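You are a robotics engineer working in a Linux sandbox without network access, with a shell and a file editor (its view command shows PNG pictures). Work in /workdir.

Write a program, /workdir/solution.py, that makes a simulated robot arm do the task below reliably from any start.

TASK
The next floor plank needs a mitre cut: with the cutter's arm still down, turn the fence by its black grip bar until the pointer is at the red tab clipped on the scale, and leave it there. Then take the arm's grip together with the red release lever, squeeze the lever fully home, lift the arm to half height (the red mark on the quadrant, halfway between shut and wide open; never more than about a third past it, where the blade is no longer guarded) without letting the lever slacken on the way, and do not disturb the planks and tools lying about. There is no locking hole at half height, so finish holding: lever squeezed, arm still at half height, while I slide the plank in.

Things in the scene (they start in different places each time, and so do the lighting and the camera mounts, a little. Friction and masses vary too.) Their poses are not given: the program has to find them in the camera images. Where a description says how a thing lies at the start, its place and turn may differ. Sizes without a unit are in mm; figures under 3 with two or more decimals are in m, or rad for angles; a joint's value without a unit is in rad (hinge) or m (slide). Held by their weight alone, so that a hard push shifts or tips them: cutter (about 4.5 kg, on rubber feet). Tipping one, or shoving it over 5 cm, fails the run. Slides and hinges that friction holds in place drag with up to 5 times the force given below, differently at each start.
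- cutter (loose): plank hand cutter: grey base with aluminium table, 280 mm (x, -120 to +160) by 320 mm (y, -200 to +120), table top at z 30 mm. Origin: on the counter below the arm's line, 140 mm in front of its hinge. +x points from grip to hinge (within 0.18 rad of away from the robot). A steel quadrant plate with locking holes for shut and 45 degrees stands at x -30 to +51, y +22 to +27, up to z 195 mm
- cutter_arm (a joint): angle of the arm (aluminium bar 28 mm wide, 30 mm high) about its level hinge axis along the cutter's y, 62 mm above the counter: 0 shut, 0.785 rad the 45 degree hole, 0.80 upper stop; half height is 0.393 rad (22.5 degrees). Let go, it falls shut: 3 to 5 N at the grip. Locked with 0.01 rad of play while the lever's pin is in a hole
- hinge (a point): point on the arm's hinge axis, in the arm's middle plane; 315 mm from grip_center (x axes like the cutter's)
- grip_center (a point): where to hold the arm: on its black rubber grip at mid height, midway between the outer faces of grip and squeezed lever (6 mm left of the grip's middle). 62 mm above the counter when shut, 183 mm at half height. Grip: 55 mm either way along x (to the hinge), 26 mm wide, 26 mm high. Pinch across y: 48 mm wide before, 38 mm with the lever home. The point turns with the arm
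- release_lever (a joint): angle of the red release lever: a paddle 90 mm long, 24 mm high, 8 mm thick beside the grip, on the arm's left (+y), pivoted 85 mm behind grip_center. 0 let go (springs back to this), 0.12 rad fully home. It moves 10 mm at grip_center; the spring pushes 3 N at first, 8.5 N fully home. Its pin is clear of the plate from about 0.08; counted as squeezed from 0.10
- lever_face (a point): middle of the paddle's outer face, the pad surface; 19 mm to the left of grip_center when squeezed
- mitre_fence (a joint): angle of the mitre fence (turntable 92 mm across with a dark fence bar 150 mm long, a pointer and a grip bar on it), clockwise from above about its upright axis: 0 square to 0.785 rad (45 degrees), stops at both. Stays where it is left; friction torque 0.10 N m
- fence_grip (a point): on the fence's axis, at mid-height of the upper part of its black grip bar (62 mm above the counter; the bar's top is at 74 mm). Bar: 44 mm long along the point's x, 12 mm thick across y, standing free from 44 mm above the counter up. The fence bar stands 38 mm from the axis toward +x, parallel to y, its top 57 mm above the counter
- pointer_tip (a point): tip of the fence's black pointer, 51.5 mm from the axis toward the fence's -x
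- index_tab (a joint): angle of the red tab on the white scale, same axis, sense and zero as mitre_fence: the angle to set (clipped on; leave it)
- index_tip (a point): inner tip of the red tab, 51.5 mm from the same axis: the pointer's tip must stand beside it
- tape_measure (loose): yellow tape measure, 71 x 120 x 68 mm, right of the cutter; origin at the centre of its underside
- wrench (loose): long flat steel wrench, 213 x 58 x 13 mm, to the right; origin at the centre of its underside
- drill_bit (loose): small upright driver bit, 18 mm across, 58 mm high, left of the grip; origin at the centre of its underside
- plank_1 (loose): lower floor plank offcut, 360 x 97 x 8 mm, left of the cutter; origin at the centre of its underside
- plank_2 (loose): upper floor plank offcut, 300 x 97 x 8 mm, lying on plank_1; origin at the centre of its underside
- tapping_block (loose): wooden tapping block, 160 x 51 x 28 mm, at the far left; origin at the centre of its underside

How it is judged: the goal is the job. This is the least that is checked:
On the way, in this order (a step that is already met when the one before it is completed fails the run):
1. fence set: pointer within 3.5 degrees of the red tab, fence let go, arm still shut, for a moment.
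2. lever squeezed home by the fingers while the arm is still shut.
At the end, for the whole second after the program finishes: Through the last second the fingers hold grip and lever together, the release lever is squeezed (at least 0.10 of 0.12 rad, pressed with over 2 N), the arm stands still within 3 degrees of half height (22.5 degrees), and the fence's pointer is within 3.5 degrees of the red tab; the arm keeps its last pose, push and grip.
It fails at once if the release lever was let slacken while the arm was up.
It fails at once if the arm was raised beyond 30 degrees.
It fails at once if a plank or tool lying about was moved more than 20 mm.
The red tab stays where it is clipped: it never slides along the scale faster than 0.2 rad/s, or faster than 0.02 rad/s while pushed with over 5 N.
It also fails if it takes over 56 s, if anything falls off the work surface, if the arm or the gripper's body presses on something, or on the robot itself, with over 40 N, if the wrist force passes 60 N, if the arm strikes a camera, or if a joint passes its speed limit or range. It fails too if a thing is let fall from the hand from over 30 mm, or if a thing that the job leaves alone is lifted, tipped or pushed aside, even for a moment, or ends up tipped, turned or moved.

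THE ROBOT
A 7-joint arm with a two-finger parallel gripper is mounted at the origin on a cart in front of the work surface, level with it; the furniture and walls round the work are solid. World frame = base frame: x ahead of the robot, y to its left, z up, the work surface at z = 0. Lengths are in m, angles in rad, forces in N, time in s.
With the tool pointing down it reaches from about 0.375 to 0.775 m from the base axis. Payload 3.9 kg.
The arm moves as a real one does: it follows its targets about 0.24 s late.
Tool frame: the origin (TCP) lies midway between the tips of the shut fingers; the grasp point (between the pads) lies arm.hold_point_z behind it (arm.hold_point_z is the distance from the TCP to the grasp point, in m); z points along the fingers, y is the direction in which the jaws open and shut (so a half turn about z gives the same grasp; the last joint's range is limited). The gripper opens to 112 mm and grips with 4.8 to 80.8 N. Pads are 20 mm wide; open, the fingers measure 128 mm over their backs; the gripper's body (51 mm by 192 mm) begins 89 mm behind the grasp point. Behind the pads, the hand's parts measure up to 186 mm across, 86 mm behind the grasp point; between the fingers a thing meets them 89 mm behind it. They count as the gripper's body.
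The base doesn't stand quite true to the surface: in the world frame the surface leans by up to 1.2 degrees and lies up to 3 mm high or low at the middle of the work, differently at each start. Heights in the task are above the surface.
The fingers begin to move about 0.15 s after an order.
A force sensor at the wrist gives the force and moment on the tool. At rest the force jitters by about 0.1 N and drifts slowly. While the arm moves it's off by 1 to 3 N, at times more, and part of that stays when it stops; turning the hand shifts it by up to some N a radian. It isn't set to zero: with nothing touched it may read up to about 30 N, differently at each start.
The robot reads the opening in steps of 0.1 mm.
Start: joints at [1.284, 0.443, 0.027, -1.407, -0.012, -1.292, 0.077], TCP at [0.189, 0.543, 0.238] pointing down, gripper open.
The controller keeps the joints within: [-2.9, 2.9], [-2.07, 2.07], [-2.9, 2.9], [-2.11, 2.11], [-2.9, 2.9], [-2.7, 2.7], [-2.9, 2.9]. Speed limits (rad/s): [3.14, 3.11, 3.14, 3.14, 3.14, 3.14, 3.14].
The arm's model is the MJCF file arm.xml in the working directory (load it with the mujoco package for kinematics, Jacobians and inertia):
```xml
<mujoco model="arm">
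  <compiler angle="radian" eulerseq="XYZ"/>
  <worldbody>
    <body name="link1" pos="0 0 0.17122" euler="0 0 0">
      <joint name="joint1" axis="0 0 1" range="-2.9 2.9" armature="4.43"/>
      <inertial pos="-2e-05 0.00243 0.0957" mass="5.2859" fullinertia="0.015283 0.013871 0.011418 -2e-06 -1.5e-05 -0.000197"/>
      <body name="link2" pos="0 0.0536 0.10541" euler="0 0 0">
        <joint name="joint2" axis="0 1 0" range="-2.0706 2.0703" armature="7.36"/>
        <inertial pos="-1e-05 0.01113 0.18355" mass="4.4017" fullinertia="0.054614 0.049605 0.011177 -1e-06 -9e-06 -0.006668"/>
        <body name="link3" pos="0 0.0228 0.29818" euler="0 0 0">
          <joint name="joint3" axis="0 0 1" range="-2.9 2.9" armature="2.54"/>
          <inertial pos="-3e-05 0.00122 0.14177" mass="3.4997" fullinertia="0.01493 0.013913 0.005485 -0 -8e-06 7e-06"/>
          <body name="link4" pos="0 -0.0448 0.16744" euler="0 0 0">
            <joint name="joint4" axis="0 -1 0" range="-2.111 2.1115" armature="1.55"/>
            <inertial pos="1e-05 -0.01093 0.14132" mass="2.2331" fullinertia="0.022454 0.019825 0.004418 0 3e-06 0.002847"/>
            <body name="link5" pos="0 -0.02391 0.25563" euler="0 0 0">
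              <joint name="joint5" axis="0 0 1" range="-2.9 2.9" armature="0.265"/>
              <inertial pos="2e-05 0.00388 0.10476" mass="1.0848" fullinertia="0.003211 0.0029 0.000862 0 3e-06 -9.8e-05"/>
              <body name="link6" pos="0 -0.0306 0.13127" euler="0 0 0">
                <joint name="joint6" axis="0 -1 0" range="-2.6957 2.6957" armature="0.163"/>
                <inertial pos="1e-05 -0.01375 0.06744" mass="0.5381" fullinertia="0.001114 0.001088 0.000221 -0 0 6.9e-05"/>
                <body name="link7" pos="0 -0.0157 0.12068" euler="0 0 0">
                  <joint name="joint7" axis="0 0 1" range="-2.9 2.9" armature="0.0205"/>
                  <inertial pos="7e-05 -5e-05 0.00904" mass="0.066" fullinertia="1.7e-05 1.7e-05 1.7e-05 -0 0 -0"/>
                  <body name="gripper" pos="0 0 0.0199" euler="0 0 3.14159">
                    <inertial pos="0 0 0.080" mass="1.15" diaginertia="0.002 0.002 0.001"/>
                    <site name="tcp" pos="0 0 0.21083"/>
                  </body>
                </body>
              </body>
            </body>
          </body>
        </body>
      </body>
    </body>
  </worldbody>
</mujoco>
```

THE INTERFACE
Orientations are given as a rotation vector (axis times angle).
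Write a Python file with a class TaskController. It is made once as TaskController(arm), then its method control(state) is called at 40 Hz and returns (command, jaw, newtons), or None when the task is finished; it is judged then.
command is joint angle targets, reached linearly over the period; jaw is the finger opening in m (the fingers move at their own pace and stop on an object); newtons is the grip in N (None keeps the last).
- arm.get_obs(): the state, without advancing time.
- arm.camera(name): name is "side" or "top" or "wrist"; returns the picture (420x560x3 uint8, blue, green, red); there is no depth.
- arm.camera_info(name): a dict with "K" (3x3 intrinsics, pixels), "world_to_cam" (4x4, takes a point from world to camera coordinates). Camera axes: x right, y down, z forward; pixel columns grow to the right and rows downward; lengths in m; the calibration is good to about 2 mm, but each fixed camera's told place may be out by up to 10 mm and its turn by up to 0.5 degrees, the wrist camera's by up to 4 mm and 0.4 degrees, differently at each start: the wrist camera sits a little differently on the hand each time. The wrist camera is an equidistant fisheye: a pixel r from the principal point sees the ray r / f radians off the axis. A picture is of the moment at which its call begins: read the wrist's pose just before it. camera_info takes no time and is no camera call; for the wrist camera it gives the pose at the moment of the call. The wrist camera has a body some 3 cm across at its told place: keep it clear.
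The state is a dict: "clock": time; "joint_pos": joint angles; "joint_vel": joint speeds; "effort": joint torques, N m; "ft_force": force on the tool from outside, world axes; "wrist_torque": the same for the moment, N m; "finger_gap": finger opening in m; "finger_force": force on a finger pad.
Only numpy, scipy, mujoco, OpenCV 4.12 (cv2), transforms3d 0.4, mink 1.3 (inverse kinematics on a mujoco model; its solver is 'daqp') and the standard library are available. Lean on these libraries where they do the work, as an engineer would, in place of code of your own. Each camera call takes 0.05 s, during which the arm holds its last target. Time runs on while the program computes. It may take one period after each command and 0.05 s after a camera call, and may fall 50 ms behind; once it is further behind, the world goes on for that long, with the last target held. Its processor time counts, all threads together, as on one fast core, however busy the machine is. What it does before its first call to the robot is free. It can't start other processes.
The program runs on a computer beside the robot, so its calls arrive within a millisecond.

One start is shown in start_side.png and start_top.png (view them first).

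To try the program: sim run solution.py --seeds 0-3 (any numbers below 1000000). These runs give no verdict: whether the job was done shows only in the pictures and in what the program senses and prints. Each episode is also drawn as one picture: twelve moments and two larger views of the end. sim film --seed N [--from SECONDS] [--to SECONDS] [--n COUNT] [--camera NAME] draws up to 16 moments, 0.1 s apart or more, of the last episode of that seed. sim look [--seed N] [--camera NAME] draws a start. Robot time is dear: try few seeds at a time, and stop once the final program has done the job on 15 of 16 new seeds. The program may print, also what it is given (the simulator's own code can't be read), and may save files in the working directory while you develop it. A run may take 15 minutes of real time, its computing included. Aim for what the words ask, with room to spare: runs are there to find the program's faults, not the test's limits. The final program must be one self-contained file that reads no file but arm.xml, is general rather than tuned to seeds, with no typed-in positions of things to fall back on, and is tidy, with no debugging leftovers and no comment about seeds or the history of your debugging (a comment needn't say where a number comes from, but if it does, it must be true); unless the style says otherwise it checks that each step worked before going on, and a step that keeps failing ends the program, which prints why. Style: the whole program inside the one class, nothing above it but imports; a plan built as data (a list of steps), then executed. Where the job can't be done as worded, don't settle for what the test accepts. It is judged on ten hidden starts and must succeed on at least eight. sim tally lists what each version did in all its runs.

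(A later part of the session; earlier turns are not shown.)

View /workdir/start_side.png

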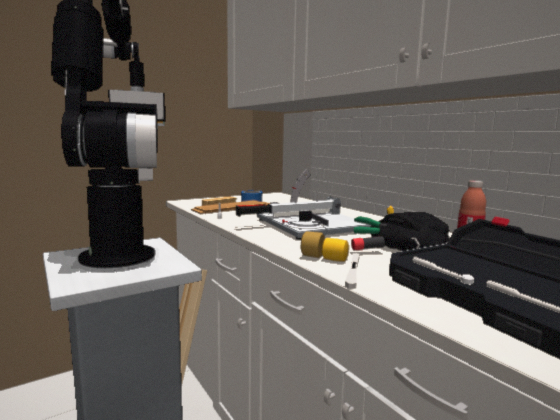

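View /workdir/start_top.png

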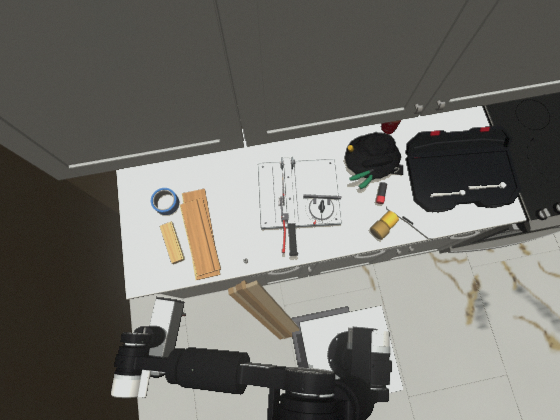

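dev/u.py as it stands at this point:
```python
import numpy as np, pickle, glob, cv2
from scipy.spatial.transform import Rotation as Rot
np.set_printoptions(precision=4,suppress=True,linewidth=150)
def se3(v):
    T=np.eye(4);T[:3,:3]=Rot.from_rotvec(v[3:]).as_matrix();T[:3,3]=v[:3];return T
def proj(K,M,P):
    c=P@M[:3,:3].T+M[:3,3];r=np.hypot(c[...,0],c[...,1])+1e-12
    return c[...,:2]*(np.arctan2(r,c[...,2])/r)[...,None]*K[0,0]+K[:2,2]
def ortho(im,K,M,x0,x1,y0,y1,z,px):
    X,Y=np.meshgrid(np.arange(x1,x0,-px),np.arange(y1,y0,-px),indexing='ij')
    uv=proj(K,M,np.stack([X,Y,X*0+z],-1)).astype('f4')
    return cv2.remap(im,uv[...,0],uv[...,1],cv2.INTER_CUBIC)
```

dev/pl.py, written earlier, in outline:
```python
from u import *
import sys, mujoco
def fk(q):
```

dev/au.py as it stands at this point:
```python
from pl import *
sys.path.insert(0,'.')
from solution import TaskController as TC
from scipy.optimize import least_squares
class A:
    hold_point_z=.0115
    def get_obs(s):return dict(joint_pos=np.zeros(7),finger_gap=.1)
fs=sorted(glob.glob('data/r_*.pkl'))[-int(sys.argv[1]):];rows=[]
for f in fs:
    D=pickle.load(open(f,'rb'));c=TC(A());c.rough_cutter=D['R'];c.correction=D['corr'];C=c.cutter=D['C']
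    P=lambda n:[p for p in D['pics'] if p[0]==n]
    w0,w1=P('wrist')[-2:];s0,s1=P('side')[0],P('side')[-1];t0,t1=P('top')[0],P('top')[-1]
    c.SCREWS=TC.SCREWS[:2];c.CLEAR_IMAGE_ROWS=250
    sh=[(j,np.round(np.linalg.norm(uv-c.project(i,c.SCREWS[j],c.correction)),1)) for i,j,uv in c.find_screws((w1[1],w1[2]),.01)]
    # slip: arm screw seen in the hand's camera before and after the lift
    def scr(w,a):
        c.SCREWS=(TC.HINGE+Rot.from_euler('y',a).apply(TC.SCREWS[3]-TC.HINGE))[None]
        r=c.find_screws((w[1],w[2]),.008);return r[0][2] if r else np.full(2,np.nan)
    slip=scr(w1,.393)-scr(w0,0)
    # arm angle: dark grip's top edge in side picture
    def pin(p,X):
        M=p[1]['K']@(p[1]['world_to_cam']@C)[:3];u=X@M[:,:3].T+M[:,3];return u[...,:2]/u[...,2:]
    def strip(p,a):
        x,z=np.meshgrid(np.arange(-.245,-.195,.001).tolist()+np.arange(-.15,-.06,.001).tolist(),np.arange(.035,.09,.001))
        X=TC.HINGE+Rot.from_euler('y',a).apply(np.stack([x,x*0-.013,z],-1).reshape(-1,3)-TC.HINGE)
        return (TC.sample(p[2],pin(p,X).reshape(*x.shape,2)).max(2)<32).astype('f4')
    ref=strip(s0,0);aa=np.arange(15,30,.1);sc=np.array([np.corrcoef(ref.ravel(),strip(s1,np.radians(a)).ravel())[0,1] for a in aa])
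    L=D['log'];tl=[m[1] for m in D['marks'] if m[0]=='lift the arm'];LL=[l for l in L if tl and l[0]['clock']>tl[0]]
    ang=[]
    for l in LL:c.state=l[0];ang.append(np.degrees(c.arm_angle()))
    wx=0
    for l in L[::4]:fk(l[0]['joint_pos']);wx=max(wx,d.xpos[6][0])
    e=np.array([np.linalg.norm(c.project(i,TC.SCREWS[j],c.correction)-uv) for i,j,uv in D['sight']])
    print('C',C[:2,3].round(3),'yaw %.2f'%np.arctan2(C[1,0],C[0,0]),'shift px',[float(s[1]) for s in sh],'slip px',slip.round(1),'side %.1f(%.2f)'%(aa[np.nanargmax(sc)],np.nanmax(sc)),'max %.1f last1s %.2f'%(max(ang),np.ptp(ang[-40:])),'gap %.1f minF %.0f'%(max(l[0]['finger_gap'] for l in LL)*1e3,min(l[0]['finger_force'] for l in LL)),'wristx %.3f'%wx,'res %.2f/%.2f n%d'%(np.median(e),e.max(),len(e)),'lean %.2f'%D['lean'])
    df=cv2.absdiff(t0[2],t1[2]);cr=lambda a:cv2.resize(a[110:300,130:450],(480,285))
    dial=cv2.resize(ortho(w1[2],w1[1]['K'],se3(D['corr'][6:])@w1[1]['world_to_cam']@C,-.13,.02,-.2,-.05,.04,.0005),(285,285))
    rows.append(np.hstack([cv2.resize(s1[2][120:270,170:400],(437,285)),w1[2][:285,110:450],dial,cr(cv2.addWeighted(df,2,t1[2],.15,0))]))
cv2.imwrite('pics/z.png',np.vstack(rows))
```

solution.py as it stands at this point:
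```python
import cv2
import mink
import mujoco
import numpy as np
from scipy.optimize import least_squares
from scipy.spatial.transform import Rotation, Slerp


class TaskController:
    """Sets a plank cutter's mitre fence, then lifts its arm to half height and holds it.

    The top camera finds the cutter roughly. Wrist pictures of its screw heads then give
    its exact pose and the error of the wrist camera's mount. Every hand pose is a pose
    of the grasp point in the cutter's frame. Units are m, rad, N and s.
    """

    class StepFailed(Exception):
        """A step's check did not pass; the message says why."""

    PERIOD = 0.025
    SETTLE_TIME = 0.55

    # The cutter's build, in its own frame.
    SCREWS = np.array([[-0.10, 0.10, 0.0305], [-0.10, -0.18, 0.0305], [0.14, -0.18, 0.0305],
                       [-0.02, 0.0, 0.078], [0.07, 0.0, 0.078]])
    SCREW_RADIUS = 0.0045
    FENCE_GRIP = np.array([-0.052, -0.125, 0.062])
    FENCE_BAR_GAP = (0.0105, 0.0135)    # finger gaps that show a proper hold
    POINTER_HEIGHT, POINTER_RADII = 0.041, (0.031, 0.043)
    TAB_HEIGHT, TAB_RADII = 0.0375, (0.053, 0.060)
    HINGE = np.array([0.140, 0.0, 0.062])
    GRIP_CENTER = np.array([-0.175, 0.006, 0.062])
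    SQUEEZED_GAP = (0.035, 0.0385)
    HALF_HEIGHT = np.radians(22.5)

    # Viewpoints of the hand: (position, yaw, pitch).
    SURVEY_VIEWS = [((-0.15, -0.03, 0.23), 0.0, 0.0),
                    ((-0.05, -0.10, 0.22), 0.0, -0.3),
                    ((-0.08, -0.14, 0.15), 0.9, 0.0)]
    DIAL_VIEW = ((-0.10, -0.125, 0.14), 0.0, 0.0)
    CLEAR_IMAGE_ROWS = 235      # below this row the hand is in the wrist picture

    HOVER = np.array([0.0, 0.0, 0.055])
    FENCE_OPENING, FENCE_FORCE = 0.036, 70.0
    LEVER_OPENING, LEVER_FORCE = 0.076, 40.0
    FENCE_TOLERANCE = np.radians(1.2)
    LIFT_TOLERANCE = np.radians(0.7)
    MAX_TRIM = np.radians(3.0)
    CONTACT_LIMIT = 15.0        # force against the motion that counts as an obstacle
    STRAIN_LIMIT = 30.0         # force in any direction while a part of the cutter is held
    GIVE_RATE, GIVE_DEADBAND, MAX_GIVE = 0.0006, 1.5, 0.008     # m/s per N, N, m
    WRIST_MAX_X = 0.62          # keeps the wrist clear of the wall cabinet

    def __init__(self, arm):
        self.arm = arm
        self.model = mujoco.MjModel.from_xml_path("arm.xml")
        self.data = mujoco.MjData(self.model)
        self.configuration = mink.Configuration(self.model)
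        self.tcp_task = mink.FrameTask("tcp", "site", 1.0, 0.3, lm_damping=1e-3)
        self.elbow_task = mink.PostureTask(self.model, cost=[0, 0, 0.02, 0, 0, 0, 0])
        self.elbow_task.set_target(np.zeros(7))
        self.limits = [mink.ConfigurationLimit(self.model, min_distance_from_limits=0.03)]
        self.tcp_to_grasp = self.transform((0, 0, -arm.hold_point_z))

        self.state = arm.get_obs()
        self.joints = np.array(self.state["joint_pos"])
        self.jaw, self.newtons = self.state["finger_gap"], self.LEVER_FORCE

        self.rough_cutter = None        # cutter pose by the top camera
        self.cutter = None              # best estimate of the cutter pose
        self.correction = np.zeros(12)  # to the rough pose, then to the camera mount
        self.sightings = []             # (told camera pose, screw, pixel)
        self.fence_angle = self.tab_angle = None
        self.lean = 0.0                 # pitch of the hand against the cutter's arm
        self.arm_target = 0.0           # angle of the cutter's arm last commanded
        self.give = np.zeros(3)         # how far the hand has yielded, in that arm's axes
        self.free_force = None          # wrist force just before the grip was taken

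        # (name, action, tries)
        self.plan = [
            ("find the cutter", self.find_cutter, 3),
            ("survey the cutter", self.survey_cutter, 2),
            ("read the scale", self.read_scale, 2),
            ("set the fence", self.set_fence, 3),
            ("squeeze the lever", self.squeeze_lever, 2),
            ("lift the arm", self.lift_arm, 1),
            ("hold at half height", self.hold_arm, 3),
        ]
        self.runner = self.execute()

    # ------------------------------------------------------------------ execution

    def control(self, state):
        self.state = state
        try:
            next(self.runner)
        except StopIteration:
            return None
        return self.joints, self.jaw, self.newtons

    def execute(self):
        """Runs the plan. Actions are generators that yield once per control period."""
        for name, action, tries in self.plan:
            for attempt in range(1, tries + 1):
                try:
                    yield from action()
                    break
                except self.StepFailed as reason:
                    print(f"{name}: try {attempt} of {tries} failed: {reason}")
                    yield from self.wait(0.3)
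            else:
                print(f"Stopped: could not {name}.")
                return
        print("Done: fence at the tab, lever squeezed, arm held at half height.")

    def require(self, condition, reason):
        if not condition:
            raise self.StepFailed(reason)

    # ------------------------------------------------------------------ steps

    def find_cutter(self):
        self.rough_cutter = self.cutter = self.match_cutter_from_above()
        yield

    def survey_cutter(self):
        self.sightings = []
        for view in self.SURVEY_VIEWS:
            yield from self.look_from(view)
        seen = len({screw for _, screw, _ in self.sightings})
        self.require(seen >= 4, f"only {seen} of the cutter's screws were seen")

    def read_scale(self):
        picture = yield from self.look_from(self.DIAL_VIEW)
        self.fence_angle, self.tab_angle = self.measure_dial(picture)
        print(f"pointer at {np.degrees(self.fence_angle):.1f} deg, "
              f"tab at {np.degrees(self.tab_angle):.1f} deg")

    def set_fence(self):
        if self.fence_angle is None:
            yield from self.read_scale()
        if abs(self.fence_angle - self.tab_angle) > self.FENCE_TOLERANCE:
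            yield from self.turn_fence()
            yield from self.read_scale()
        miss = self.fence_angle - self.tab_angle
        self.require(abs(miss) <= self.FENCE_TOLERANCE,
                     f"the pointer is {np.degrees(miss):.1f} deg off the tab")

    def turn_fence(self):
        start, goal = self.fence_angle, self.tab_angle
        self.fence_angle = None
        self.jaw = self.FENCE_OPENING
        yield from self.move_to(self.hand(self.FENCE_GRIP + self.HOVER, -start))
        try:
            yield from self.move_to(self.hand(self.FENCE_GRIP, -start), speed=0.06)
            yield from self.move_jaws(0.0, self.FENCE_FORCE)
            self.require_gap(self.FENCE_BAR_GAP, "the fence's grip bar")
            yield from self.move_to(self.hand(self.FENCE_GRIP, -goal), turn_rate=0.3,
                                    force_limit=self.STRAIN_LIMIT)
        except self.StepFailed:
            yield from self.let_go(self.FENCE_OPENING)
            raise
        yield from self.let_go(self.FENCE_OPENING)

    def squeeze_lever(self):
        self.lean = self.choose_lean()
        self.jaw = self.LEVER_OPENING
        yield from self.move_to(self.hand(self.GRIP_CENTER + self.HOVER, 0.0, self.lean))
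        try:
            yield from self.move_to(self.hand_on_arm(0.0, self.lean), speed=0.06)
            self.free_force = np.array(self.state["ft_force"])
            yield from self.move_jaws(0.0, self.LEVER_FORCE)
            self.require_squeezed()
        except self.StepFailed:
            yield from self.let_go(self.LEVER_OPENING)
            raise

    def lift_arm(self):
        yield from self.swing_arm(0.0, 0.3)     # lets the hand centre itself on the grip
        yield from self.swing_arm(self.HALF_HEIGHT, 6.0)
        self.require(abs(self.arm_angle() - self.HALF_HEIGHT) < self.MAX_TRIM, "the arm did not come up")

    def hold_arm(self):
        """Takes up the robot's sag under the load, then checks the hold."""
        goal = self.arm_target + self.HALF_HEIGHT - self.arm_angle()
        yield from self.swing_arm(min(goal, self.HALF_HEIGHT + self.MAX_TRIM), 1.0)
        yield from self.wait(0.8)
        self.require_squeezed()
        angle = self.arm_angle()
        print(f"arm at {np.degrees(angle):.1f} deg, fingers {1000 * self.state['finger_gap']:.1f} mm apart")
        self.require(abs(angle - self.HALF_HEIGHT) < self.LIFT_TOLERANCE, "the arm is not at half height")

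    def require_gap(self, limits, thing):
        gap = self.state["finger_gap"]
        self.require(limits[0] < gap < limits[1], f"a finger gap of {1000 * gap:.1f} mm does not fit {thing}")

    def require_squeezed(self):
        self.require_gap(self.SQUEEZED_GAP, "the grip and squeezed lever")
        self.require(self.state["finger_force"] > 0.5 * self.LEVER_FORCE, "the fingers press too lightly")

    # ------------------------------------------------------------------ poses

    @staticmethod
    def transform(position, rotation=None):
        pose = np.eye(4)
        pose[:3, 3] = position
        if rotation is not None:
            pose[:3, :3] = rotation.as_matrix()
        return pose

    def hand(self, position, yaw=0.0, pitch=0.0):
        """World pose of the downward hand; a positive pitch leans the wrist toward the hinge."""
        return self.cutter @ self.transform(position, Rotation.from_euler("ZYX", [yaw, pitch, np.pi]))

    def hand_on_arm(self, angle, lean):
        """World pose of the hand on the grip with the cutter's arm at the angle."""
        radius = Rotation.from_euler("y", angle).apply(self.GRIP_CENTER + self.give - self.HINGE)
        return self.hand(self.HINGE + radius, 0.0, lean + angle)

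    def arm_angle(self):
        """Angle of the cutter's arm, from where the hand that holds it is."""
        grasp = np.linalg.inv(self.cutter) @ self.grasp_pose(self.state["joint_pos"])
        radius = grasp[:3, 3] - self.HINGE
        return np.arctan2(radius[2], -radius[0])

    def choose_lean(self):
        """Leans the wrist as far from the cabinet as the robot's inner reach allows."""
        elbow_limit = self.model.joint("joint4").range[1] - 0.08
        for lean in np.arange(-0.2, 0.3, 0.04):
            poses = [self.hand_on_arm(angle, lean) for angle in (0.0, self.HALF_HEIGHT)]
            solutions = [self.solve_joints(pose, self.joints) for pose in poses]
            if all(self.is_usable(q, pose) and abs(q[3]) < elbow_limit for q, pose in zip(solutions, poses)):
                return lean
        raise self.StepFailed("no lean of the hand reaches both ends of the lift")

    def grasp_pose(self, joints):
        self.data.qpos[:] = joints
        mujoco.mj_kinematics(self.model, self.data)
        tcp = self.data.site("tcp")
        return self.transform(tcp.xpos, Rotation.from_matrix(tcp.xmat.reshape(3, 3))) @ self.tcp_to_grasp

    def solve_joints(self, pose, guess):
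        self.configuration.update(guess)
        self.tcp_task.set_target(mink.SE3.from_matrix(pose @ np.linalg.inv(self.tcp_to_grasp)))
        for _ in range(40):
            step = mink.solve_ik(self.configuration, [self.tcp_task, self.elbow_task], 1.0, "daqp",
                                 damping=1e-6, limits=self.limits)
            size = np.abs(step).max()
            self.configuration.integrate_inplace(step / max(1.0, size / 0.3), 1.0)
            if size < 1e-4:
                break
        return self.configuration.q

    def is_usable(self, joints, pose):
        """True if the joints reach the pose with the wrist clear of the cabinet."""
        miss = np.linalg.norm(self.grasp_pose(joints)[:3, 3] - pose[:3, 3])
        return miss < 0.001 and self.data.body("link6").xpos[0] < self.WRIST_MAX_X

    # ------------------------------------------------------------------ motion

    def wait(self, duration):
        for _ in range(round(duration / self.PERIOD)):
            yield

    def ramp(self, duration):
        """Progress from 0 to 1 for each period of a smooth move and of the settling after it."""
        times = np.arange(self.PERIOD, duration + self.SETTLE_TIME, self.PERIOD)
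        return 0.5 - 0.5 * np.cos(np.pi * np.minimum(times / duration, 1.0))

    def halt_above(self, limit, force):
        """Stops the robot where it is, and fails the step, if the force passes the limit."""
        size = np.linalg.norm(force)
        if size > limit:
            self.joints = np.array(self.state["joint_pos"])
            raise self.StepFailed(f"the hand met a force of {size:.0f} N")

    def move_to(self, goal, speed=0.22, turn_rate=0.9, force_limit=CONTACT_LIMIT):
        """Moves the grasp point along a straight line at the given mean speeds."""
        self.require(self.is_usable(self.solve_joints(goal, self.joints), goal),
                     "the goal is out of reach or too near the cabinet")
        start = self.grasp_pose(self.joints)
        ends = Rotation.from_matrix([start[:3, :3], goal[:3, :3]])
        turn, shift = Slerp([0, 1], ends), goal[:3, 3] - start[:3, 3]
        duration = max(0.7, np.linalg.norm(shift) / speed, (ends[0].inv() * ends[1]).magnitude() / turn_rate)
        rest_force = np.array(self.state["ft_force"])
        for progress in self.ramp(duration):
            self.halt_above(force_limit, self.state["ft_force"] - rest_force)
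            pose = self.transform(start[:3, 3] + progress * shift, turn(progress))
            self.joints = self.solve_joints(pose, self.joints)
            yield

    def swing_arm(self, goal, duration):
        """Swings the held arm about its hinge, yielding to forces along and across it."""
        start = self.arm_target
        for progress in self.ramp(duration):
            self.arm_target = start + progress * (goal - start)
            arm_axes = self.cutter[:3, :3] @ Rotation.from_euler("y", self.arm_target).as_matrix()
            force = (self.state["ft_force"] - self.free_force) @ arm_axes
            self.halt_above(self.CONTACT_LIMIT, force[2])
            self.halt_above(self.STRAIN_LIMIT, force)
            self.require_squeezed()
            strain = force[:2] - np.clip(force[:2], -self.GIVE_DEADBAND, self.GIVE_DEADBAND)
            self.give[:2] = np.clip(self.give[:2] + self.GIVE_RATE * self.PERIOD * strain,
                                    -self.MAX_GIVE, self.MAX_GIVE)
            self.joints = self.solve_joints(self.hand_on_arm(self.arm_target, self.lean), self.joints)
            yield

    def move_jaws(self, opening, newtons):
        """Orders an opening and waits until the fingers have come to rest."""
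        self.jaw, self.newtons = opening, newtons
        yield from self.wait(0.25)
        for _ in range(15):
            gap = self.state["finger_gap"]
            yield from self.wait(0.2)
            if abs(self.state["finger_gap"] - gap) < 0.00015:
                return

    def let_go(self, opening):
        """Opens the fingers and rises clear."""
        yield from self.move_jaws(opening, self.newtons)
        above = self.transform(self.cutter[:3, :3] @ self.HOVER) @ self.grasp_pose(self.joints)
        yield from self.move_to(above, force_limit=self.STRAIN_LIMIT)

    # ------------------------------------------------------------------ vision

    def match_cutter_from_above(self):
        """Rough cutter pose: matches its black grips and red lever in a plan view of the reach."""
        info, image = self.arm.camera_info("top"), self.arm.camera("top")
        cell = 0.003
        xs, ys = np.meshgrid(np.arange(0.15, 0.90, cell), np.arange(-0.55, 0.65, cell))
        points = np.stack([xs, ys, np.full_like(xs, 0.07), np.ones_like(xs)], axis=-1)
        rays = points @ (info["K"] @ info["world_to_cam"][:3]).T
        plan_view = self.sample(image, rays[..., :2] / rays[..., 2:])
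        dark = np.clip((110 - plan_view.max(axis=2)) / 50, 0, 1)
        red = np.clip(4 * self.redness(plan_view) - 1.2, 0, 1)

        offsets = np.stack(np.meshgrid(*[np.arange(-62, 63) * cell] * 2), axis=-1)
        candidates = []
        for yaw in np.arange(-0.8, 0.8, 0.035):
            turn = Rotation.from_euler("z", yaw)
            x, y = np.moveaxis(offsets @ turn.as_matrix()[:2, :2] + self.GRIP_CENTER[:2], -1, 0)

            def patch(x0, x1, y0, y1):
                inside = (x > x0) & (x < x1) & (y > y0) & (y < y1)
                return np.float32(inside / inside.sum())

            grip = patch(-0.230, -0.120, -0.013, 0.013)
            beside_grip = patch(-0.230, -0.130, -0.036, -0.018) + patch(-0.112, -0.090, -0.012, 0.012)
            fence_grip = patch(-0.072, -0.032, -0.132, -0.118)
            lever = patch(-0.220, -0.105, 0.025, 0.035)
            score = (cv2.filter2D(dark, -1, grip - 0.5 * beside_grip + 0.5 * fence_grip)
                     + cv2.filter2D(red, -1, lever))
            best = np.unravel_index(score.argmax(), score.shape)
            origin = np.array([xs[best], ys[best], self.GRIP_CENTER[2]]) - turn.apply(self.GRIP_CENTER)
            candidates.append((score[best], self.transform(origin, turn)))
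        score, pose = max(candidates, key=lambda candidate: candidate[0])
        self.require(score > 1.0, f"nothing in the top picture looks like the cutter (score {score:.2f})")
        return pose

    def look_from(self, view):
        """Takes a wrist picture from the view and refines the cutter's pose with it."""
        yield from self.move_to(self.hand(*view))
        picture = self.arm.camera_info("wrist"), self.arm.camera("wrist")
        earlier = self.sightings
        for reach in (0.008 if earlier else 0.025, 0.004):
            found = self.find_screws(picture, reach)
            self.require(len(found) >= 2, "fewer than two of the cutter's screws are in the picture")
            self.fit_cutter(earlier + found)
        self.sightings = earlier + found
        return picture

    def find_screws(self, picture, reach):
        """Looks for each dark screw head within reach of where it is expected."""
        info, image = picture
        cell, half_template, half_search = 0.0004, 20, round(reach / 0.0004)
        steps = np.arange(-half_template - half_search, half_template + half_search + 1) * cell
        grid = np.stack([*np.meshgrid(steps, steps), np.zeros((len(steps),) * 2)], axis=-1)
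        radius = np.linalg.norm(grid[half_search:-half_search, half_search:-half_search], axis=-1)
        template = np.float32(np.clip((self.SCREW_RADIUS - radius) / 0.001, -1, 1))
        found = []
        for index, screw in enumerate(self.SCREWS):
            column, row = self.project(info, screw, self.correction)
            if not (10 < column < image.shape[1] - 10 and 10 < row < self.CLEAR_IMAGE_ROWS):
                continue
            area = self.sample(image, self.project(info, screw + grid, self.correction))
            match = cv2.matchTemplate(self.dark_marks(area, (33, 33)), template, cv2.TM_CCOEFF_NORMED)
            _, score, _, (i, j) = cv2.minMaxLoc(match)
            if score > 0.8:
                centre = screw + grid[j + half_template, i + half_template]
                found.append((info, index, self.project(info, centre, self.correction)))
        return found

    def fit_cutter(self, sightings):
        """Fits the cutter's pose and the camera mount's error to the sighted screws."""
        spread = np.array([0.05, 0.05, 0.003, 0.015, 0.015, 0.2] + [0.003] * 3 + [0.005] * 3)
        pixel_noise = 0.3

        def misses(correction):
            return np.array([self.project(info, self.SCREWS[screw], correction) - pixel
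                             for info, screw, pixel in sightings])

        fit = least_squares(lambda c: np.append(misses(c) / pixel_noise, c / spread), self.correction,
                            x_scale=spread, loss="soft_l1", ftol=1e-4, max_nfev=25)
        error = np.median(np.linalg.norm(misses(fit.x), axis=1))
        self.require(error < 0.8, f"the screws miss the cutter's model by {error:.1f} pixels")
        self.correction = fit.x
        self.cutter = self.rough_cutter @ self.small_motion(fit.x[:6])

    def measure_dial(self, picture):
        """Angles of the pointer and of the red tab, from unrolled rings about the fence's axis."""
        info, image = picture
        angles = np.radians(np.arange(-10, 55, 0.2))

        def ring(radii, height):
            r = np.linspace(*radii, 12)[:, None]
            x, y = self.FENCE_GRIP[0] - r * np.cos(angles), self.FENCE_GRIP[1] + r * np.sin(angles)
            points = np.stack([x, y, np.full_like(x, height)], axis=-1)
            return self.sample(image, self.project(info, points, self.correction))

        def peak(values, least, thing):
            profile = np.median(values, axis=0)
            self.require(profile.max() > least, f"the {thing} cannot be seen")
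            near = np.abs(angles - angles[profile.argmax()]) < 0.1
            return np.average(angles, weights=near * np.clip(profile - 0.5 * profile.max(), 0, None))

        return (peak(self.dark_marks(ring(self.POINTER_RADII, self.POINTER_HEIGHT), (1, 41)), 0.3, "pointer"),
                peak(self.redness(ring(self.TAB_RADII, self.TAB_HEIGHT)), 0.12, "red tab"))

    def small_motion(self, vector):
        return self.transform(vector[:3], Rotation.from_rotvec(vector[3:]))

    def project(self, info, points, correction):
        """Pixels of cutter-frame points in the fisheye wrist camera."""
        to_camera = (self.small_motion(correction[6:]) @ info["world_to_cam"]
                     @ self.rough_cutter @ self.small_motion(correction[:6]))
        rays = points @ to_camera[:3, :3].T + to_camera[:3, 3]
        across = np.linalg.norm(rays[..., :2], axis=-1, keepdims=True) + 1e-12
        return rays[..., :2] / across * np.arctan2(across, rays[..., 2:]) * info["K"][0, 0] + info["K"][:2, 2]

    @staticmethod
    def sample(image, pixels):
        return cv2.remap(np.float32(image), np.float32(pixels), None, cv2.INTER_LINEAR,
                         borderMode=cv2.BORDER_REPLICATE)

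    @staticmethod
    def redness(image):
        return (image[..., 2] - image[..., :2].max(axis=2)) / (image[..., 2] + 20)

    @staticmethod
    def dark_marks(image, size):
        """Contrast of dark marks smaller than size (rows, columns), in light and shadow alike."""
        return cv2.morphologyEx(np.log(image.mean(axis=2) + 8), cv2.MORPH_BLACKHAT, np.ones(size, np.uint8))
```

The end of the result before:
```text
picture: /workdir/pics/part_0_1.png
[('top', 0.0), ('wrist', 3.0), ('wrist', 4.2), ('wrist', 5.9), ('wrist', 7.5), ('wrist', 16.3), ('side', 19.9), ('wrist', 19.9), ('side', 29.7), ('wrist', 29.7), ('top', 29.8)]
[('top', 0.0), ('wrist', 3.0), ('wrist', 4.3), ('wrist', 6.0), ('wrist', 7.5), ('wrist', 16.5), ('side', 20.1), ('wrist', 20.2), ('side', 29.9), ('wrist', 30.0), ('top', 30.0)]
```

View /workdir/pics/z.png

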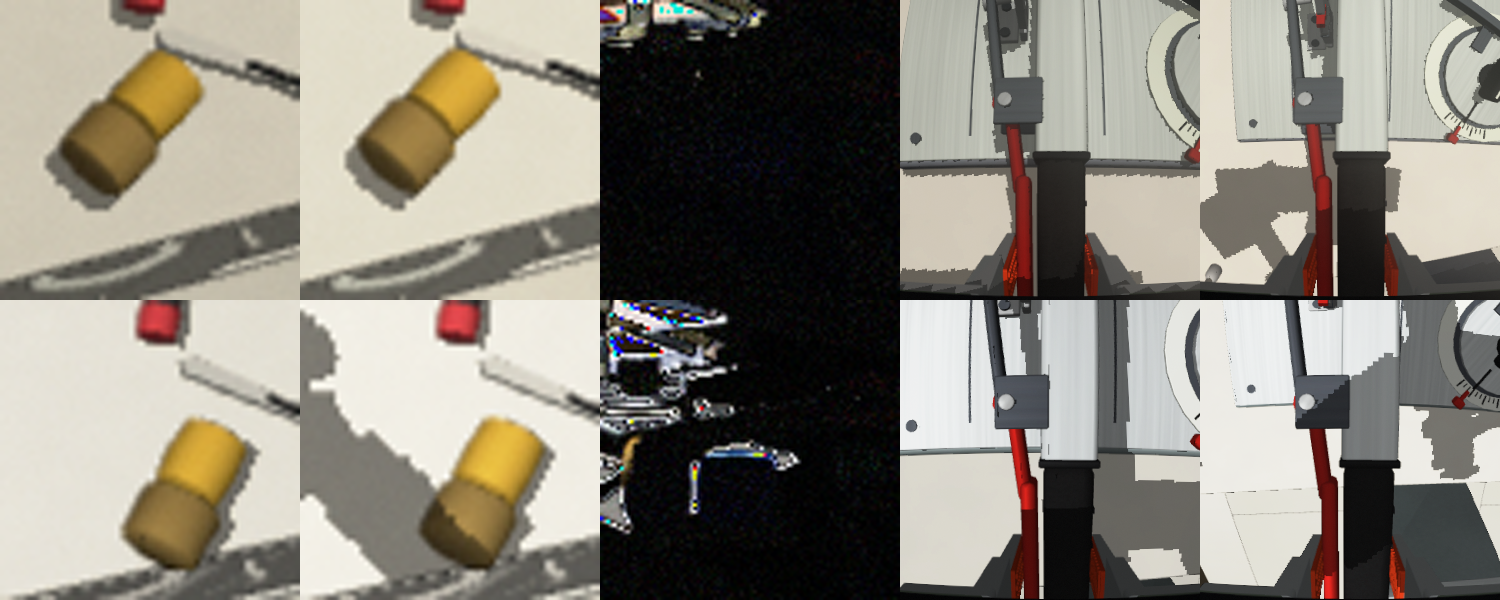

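```bash
cd /workdir; python - <<'E'
s=open('solution.py').read()
a="""        cell, half_template, half_search = 0.0004, 20, round(reach / 0.0004)
"""
b="""        cell = 0.0004
        half_template, half_search = round(0.008 / cell), round(reach / cell)
"""
assert a in s;open('solution.py','w').write(s.replace(a,b))
s=open('dev/au.py').read()
i=s.index("    def scr");j=s.index("    # arm angle")
s=s[:i]+"""    c.SCREWS=TC.SCREWS;u0=c.project(w0[1],np.array([-.123,0,.076]),c.correction).astype(int)
    def lg(w,h):
        g=np.log(w[2].mean(2)+8).astype('f4');return (g[u0[1]-h:u0[1]+h,u0[0]-h-15:u0[0]+h+15]<np.log(55)).astype('f4')
    slip=np.array(cv2.minMaxLoc(cv2.matchTemplate(lg(w1,22),lg(w0,14),cv2.TM_CCOEFF_NORMED))[3])-8
"""+s[j:]
open('dev/au.py','w').write("import warnings;warnings.simplefilter('ignore')\n"+s)
E
cat solution.py dev/wrap.txt > dev/t.py; sim run dev/t.py --seeds 3-6; python dev/au.py 4
cat > dev/a7.py <<'E'
from u import *
import sys;sys.path.insert(0,'.')
src=open('solution.py').read().replace('        self.require(score > 1.0','        print(round(float(score),2),end=" ")\n        self.require(score > 1.0');exec(src)
for f in sorted(glob.glob('data/r_*.pkl')):
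    D=pickle.load(open(f,'rb'));p=D['pics'][0]
    class A:
        hold_point_z=.0115
        def get_obs(s):return dict(joint_pos=np.zeros(7),finger_gap=.1)
        def camera(s,n):return p[2]
        def camera_info(s,n):return p[1]
    c=TaskController(A());c.match_cutter_from_above();print(D['corr'][[0,1,5]],'screw offs',np.linalg.norm((c.SCREWS@(D['C']-D['R'])[:3,:3].T+(D['C']-D['R'])[:3,3])[:,:2],axis=1)*1e3)
E
python dev/a7.py
```

View /workdir/pics/z.png

View /workdir/pics/part_0_1.png

```text
seed 3: ran (31.42 s, 0.25 s of it while the program computed)
  peaks (forces smoothed over 0.04 s; joint_speed as a share of its limit): {'wrist_N': 12.19, 'joint_speed': 0.41}
  printed:
    pointer at 0.7 deg, tab at 29.9 deg
    pointer at 29.4 deg, tab at 29.9 deg
    arm at 22.5 deg, fingers 36.7 mm apart
    Done: fence at the tab, lever squeezed, arm held at half height.
    corr [ 0.0048  0.0079 -0.0036 -0.0037 -0.0166  0.0235 -0.0001  0.0007 -0.0026  0.0007 -0.0034  0.0047] lean 0.08000000000000002 n 15 C [ 0.568   0.1919 -0.0036] 0.4485304938393219
seed 4: ran (31.0 s, 0.15 s of it while the program computed)
  peaks (forces smoothed over 0.04 s; joint_speed as a share of its limit): {'wrist_N': 17.28, 'joint_speed': 0.48}
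  printed:
    pointer at 4.2 deg, tab at 28.9 deg
    pointer at 28.5 deg, tab at 28.9 deg
    arm at 22.4 deg, fingers 36.7 mm apart
    Done: fence at the tab, lever squeezed, arm held at half height.
    corr [ 0.0103  0.0017  0.0008 -0.0078  0.0119  0.0192 -0.0006 -0.0013  0.0017  0.0008 -0.0016  0.0003] lean -0.2 n 16 C [0.6469 0.1494 0.0008] -0.150804641336142
seed 5: ran (31.12 s, 0.19 s of it while the program computed)
  peaks (forces smoothed over 0.04 s; joint_speed as a share of its limit): {'wrist_N': 7.84, 'joint_speed': 0.51}
  printed:
    pointer at 0.5 deg, tab at 29.2 deg
    pointer at 28.6 deg, tab at 29.0 deg
    arm at 22.5 deg, fingers 36.8 mm apart
    Done: fence at the tab, lever squeezed, arm held at half height.
    corr [ 0.0069  0.0054 -0.0016  0.013   0.0057  0.0241  0.0012 -0.0026 -0.0002  0.003  -0.0028  0.0059] lean -0.2 n 15 C [ 0.65    0.1799 -0.0016] -0.2858476170644513
seed 6: ran (31.38 s, 0.18 s of it while the program computed)
  peaks (forces smoothed over 0.04 s; joint_speed as a share of its limit): {'wrist_N': 14.14, 'joint_speed': 0.42}
  printed:
    pointer at 6.8 deg, tab at 33.3 deg
    pointer at 33.0 deg, tab at 33.5 deg
    arm at 22.4 deg, fingers 36.7 mm apart
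    Done: fence at the tab, lever squeezed, arm held at half height.
    corr [-0.0005  0.0014  0.0004  0.0082  0.0144 -0.0025  0.0003  0.0008 -0.0043 -0.0005 -0.0012  0.0027] lean 2.7755575615628914e-17 n 15 C [0.5972 0.1514 0.0004] 0.35251131304965805
seed 3 drawn, picture: /workdir/pics/film_14_3.png
seed 4 drawn, picture: /workdir/pics/film_14_4.png
seed 5 drawn, picture: /workdir/pics/film_14_5.png
seed 6 drawn, picture: /workdir/pics/film_14_6.png
4 run
C [0.568 0.192] yaw 0.45 shift px [0.6, 0.0] slip px [-1  0] side 21.8(0.76) max 22.5 last1s 0.01 gap 36.8 minF 40 wristx 0.566 res 0.03/0.35 n15 lean 0.08
C [0.65 0.18] yaw -0.29 shift px [0.0, 0.0] slip px [ 1 -5] side 21.8(0.86) max 22.5 last1s 0.01 gap 36.8 minF 40 wristx 0.565 res 0.17/0.44 n15 lean -0.20
1.84 [ 0.0109 -0.0111  0.0096] screw offs [15.731  17.6308 16.154  16.1603 15.5948]
1.7 [-0.0024  0.0024  0.024 ] screw offs [4.644  2.0946 5.8794 2.3545 3.907 ]
1.84 [ 0.0109 -0.0111  0.0096] screw offs [15.731  17.6308 16.154  16.1603 15.5948]
1.69 [-0.0074  0.      0.0072] screw offs [8.2625 6.2689 6.2166 7.6419 7.5737]
1.83 [0.0048 0.0079 0.0235] screw offs [ 5.9667 10.2992 14.163   8.4655 10.4144]
1.88 [0.0069 0.0054 0.0241] screw offs [ 5.3157 11.721  14.1305  8.2989  9.4872]
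1.75 [0.0103 0.0017 0.0192] screw offs [ 8.7142 14.1141 14.8036 11.347  11.7411]
1.51 [-0.0005  0.0014 -0.0025] screw offs [1.4399 1.5427 1.0229 1.0285 0.8479]
Traceback (most recent call last):
  File "/workdir/dev/au.py", line 35, in <module>
    print('C',C[:2,3].round(3),'yaw %.2f'%np.arctan2(C[1,0],C[0,0]),'shift px',[float(s[1]) for s in sh],'slip px',slip.round(1),'side %.1f(%.2f)'%(aa[np.nanargmax(sc)],np.nanmax(sc)),'max %.1f last1s %.2f'%(max(ang),np.ptp(ang[-40:])),'gap %.1f minF %.0f'%(max(l[0]['finger_gap'] for l in LL)*1e3,min(l[0]['finger_force'] for l in LL)),'wristx %.3f'%wx,'res %.2f/%.2f n%d'%(np.median(e),e.max(),len(e)),'lean %.2f'%D['lean'])
                                                                                                                                                       ~~~~~~~~~~~~^^^^
ValueError: All-NaN slice encountered
```

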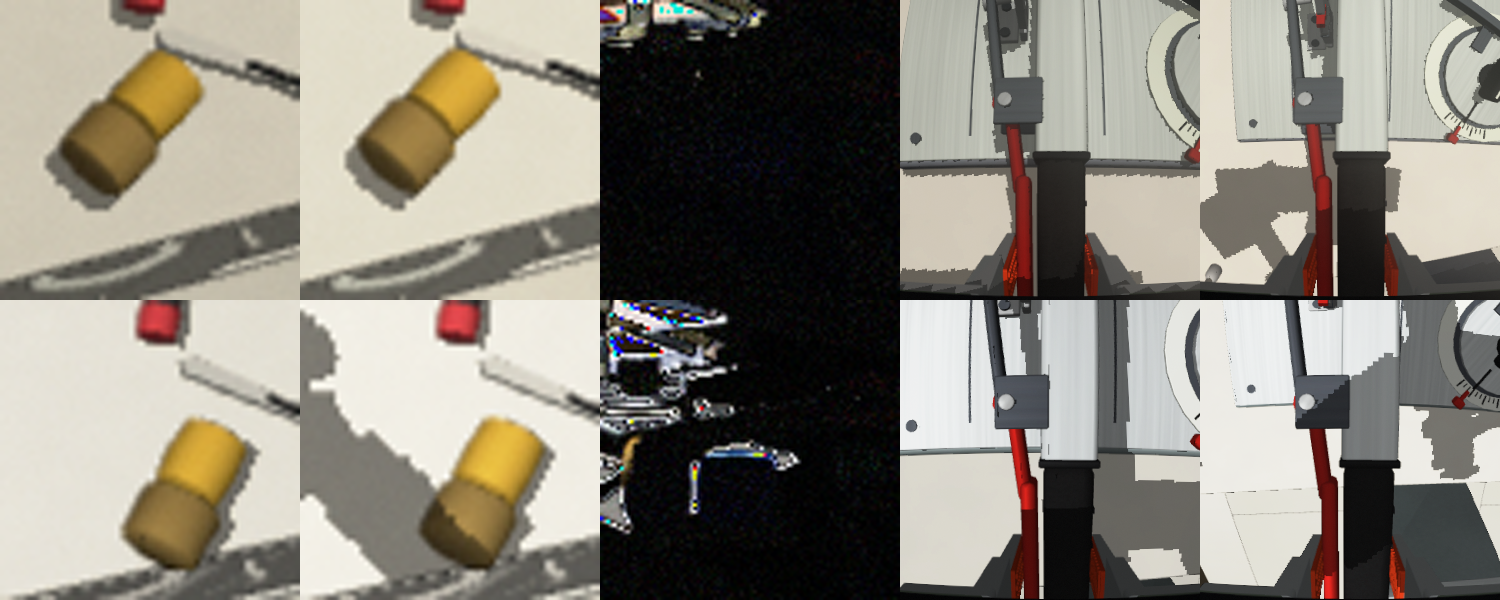

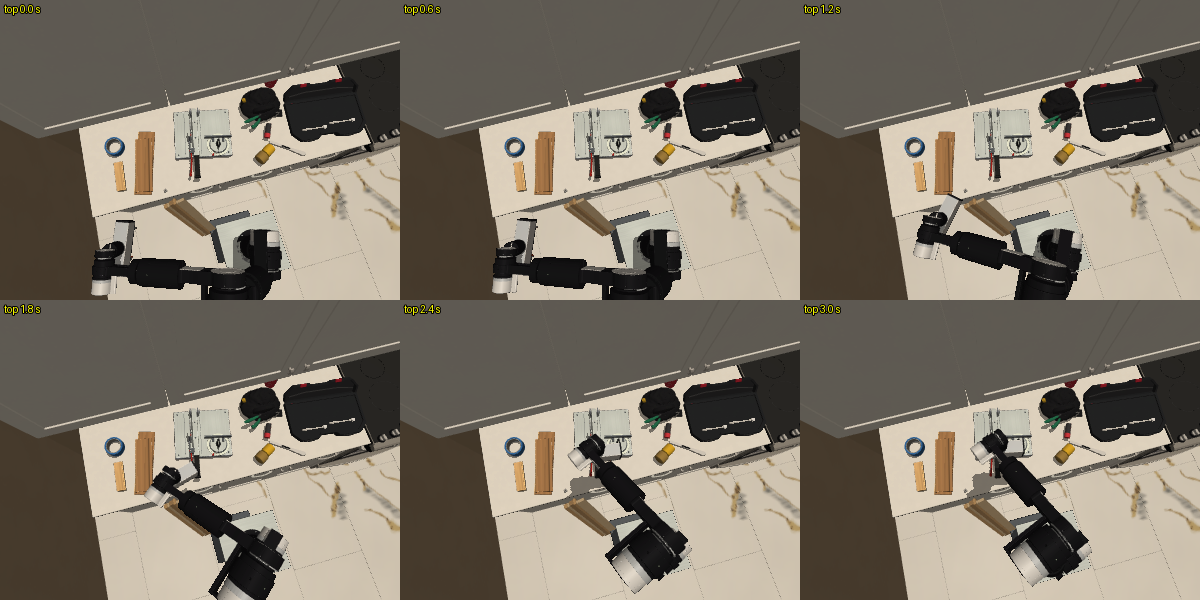

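```bash
cd /workdir; sed -i 's/0.008 if earlier else 0.025/0.008 if earlier else 0.035/' solution.py
sed -i "s/return (TC.sample(p\[2\],pin(p,X).reshape(\*x.shape,2)).max(2)<32).astype('f4')/g=TC.sample(p[2],pin(p,X).reshape(*x.shape,2)).max(2);return np.clip(g,0,np.percentile(g,8)+25)/; s/rows.append(np.hstack(\[cv2.resize(s1\[2\]\[120:270,170:400\],(437,285)),/rows.append(np.hstack([cv2.resize(s1[2][120:270,170:400],(437,285)),w0[2][:285,200:340],/" dev/au.py; python dev/au.py 4
cat > dev/a8.py <<'E'
from u import *
import sys;sys.path.insert(0,'.')
from solution import TaskController
im=cv2.imread('pics/part_0_1.png').astype(float)
fr=[im[r*300:r*300+300,c*400:c*400+400][135:172,248:282] for r in (0,1) for c in range(3)]
print('tape diffs between frames',[round(float(np.sort(abs(a-b).max(2).ravel())[-20:].mean()),1) for a,b in zip(fr,fr[1:])])
rng=np.random.default_rng(0)
for f in sorted(glob.glob('data/r_*.pkl'))[1:]:
    D=pickle.load(open(f,'rb'));W=[p for p in D['pics'] if p[0]=='wrist'][:4];out=[]
    for k in range(12):
        it=iter(W)
        class A:
            hold_point_z=.0115
            def get_obs(s):return dict(joint_pos=np.zeros(7),finger_gap=.1)
            def camera_info(s,n):s.p=next(it);return s.p[1]
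            def camera(s,n):
                g=rng.uniform(.6,1.25);return np.clip(s.p[2]*g+rng.normal(0,2,s.p[2].shape),0,255).astype('u1')
        c=TaskController(A());c.move_to=lambda *a,**k:iter(())
        R=D['C']@se3(np.r_[-.15,0,0,0,0,0])@se3(np.r_[rng.uniform(-.025,.025,2),0,0,0,rng.uniform(-.05,.05)])@se3(np.r_[.15,0,0,0,0,0])
        c.rough_cutter=c.cutter=se3(np.r_[R[:2,3],0,0,0,np.arctan2(R[1,0],R[0,0])])
        try:
            list(c.survey_cutter());p=c.look_from(c.DIAL_VIEW)
            try:
                while 1:next(p)
            except StopIteration as e:a=c.measure_dial(e.value)
            out.append('%.1f/%.1f'%(np.linalg.norm((c.cutter-D['C'])@np.r_[c.GRIP_CENTER,1])*1e3,np.degrees(a[1]-a[0])))
        except c.StepFailed as e:out.append(str(e)[:22])
    print(out)
E
python dev/a8.py
```

View /workdir/pics/z.png

```text
C [0.568 0.192] yaw 0.45 shift px [0.6, 0.0] slip px [-1  0] side 21.6(0.85) max 22.5 last1s 0.01 gap 36.8 minF 40 wristx 0.566 res 0.03/0.35 n15 lean 0.08
C [0.65 0.18] yaw -0.29 shift px [0.0, 0.0] slip px [ 1 -5] side 21.8(0.88) max 22.5 last1s 0.01 gap 36.8 minF 40 wristx 0.565 res 0.17/0.44 n15 lean -0.20
C [0.647 0.149] yaw -0.15 shift px [0.6, 0.0] slip px [0 0] side 21.8(0.94) max 22.5 last1s 0.10 gap 37.0 minF 40 wristx 0.581 res 0.10/0.43 n16 lean -0.20
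C [0.597 0.151] yaw 0.35 shift px [0.6, 0.4] slip px [0 0] side 20.9(0.86) max 22.5 last1s 0.08 gap 36.8 minF 40 wristx 0.599 res 0.10/0.39 n15 lean 0.00
tape diffs between frames [72.7, 47.0, 14.0, 3.4, 0.0]
['0.5/32.9', '0.7/32.8', '0.7/32.9', '0.2/32.9', '0.6/32.8', '0.4/33.0', '0.4/32.9', '0.3/32.9', '0.2/33.0', '0.8/32.8', '0.2/32.9', '0.2/32.9']
['0.5/27.5', '0.2/27.5', '0.1/27.4', '0.3/27.5', '0.4/27.5', '0.2/27.5', '0.3/27.4', '0.3/27.3', '0.2/27.5', '0.6/27.4', '0.5/27.4', '0.5/27.4']
['0.1/30.9', '0.5/30.8', '0.3/30.8', '0.2/30.9', '0.5/30.9', '0.3/30.9', '0.2/30.9', '0.1/30.9', '0.2/30.9', '0.2/30.9', '0.2/31.0', '0.1/30.8']
['0.2/29.2', '0.8/29.2', '0.4/29.2', '0.3/29.1', '0.3/29.3', '0.3/29.2', '0.2/29.1', '0.5/29.1', '0.7/29.2', '0.8/29.1', '0.5/29.2', '0.7/29.1']
['0.5/28.6', '0.2/28.7', '0.7/28.7', '0.4/28.6', '0.4/28.6', '0.7/28.7', '0.5/28.8', '0.5/28.6', '0.3/28.7', '0.3/28.7', '0.9/28.7', '0.3/28.8']
['0.5/24.6', '0.7/24.6', '0.2/24.6', '0.9/24.6', '0.9/24.7', '0.8/24.6', '0.8/24.7', '0.9/24.8', '0.7/24.7', '0.7/24.6', '0.6/24.7', '0.9/24.7']
['0.2/26.5', '0.2/26.5', '0.3/26.5', '0.5/26.5', '0.4/26.4', '0.3/26.5', '0.3/26.4', '0.8/26.4', '0.4/26.5', '0.3/26.4', '0.2/26.5', '0.2/26.5']
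```

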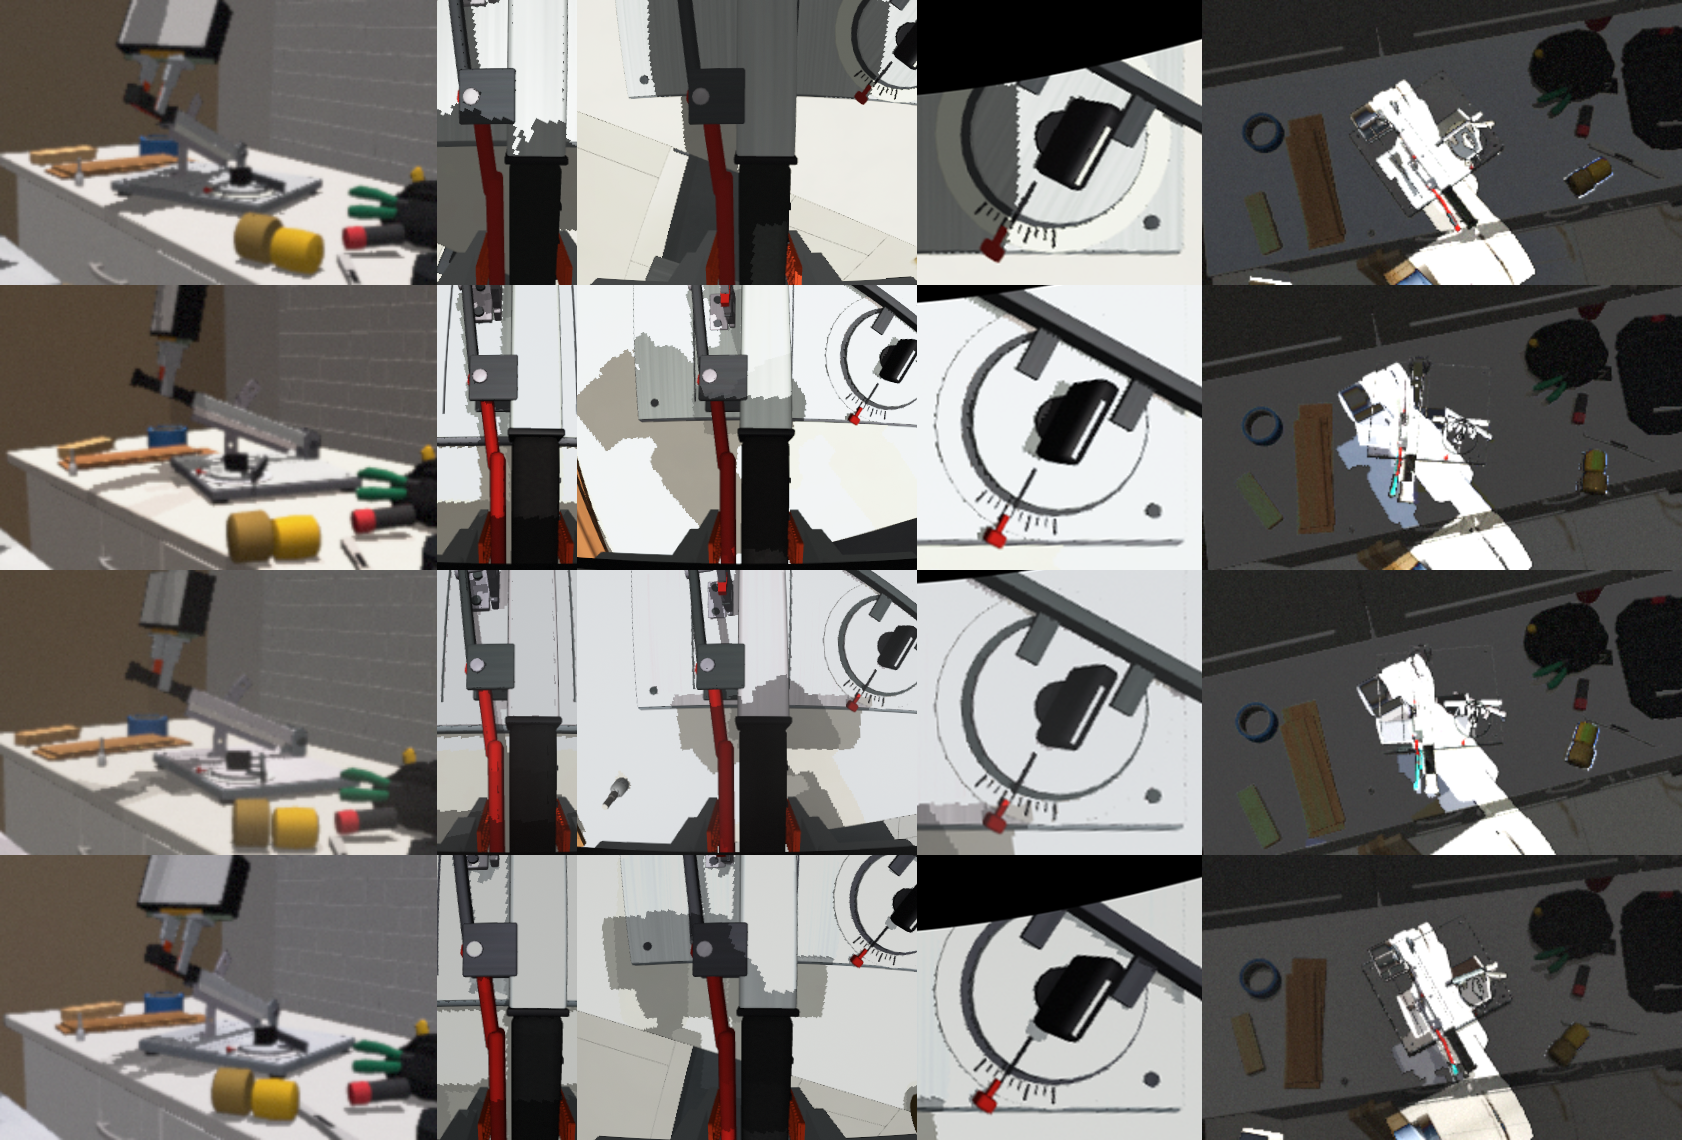

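```bash
cd /workdir; cat > dev/a9.py <<'E'
from pl import *
sys.path.insert(0,'.')
from solution import TaskController as TC
class A:
    hold_point_z=.0115
    def get_obs(s):return dict(joint_pos=np.zeros(7),finger_gap=.1)
# register the arm's own surfaces between the shut and the lifted wrist picture, over the arm's angle
ims=[]
for f in sorted(glob.glob('data/r_*.pkl'))[-6:]:
    D=pickle.load(open(f,'rb'));c=TC(A());c.rough_cutter=D['R'];c.correction=D['corr'];c.cutter=D['C']
    w0,w1=[p for p in D['pics'] if p[0]=='wrist'][-2:]
    x,y=np.meshgrid(np.arange(-.065,-.16,-.0003),np.arange(.042,-.02,-.0003),indexing='ij')
    def view(w,a,dx=0,dy=0):
        X=TC.HINGE+Rot.from_euler('y',a).apply(np.stack([x+dx,y+dy,x*0+.076],-1).reshape(-1,3)-TC.HINGE)
        g=np.log(TC.sample(w[2],c.project(w[1],X,c.correction).reshape(*x.shape,2)).mean(2)+8);g=cv2.GaussianBlur(g,(0,0),1.5)
        e=np.hypot(cv2.Sobel(g,5,1,0),cv2.Sobel(g,5,0,1));return np.tanh(e*2)
    r=view(w0,0);aa=np.arange(19,26,.1);sc=[]
    for a in aa:
        v=view(w1,np.radians(a));m=cv2.resize(cv2.matchTemplate(v,r[8:-8,8:-8],cv2.TM_CCOEFF_NORMED),None,fx=6,fy=6,interpolation=cv2.INTER_CUBIC);sc.append(m.max())
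    print('%.1f'%aa[np.argmax(sc)],round(max(sc),2))
    v=view(w1,np.radians(22.5));ims.append((np.dstack([v,v,r])*255).astype('u1'))
cv2.imwrite('pics/z.png',cv2.resize(np.hstack(ims),None,fx=1.4,fy=1.4))
E
python dev/a9.py
```

View /workdir/pics/z.png

```text
22.6 0.72
22.5 0.76
22.4 0.7
22.2 0.71
22.3 0.71
22.4 0.71
```

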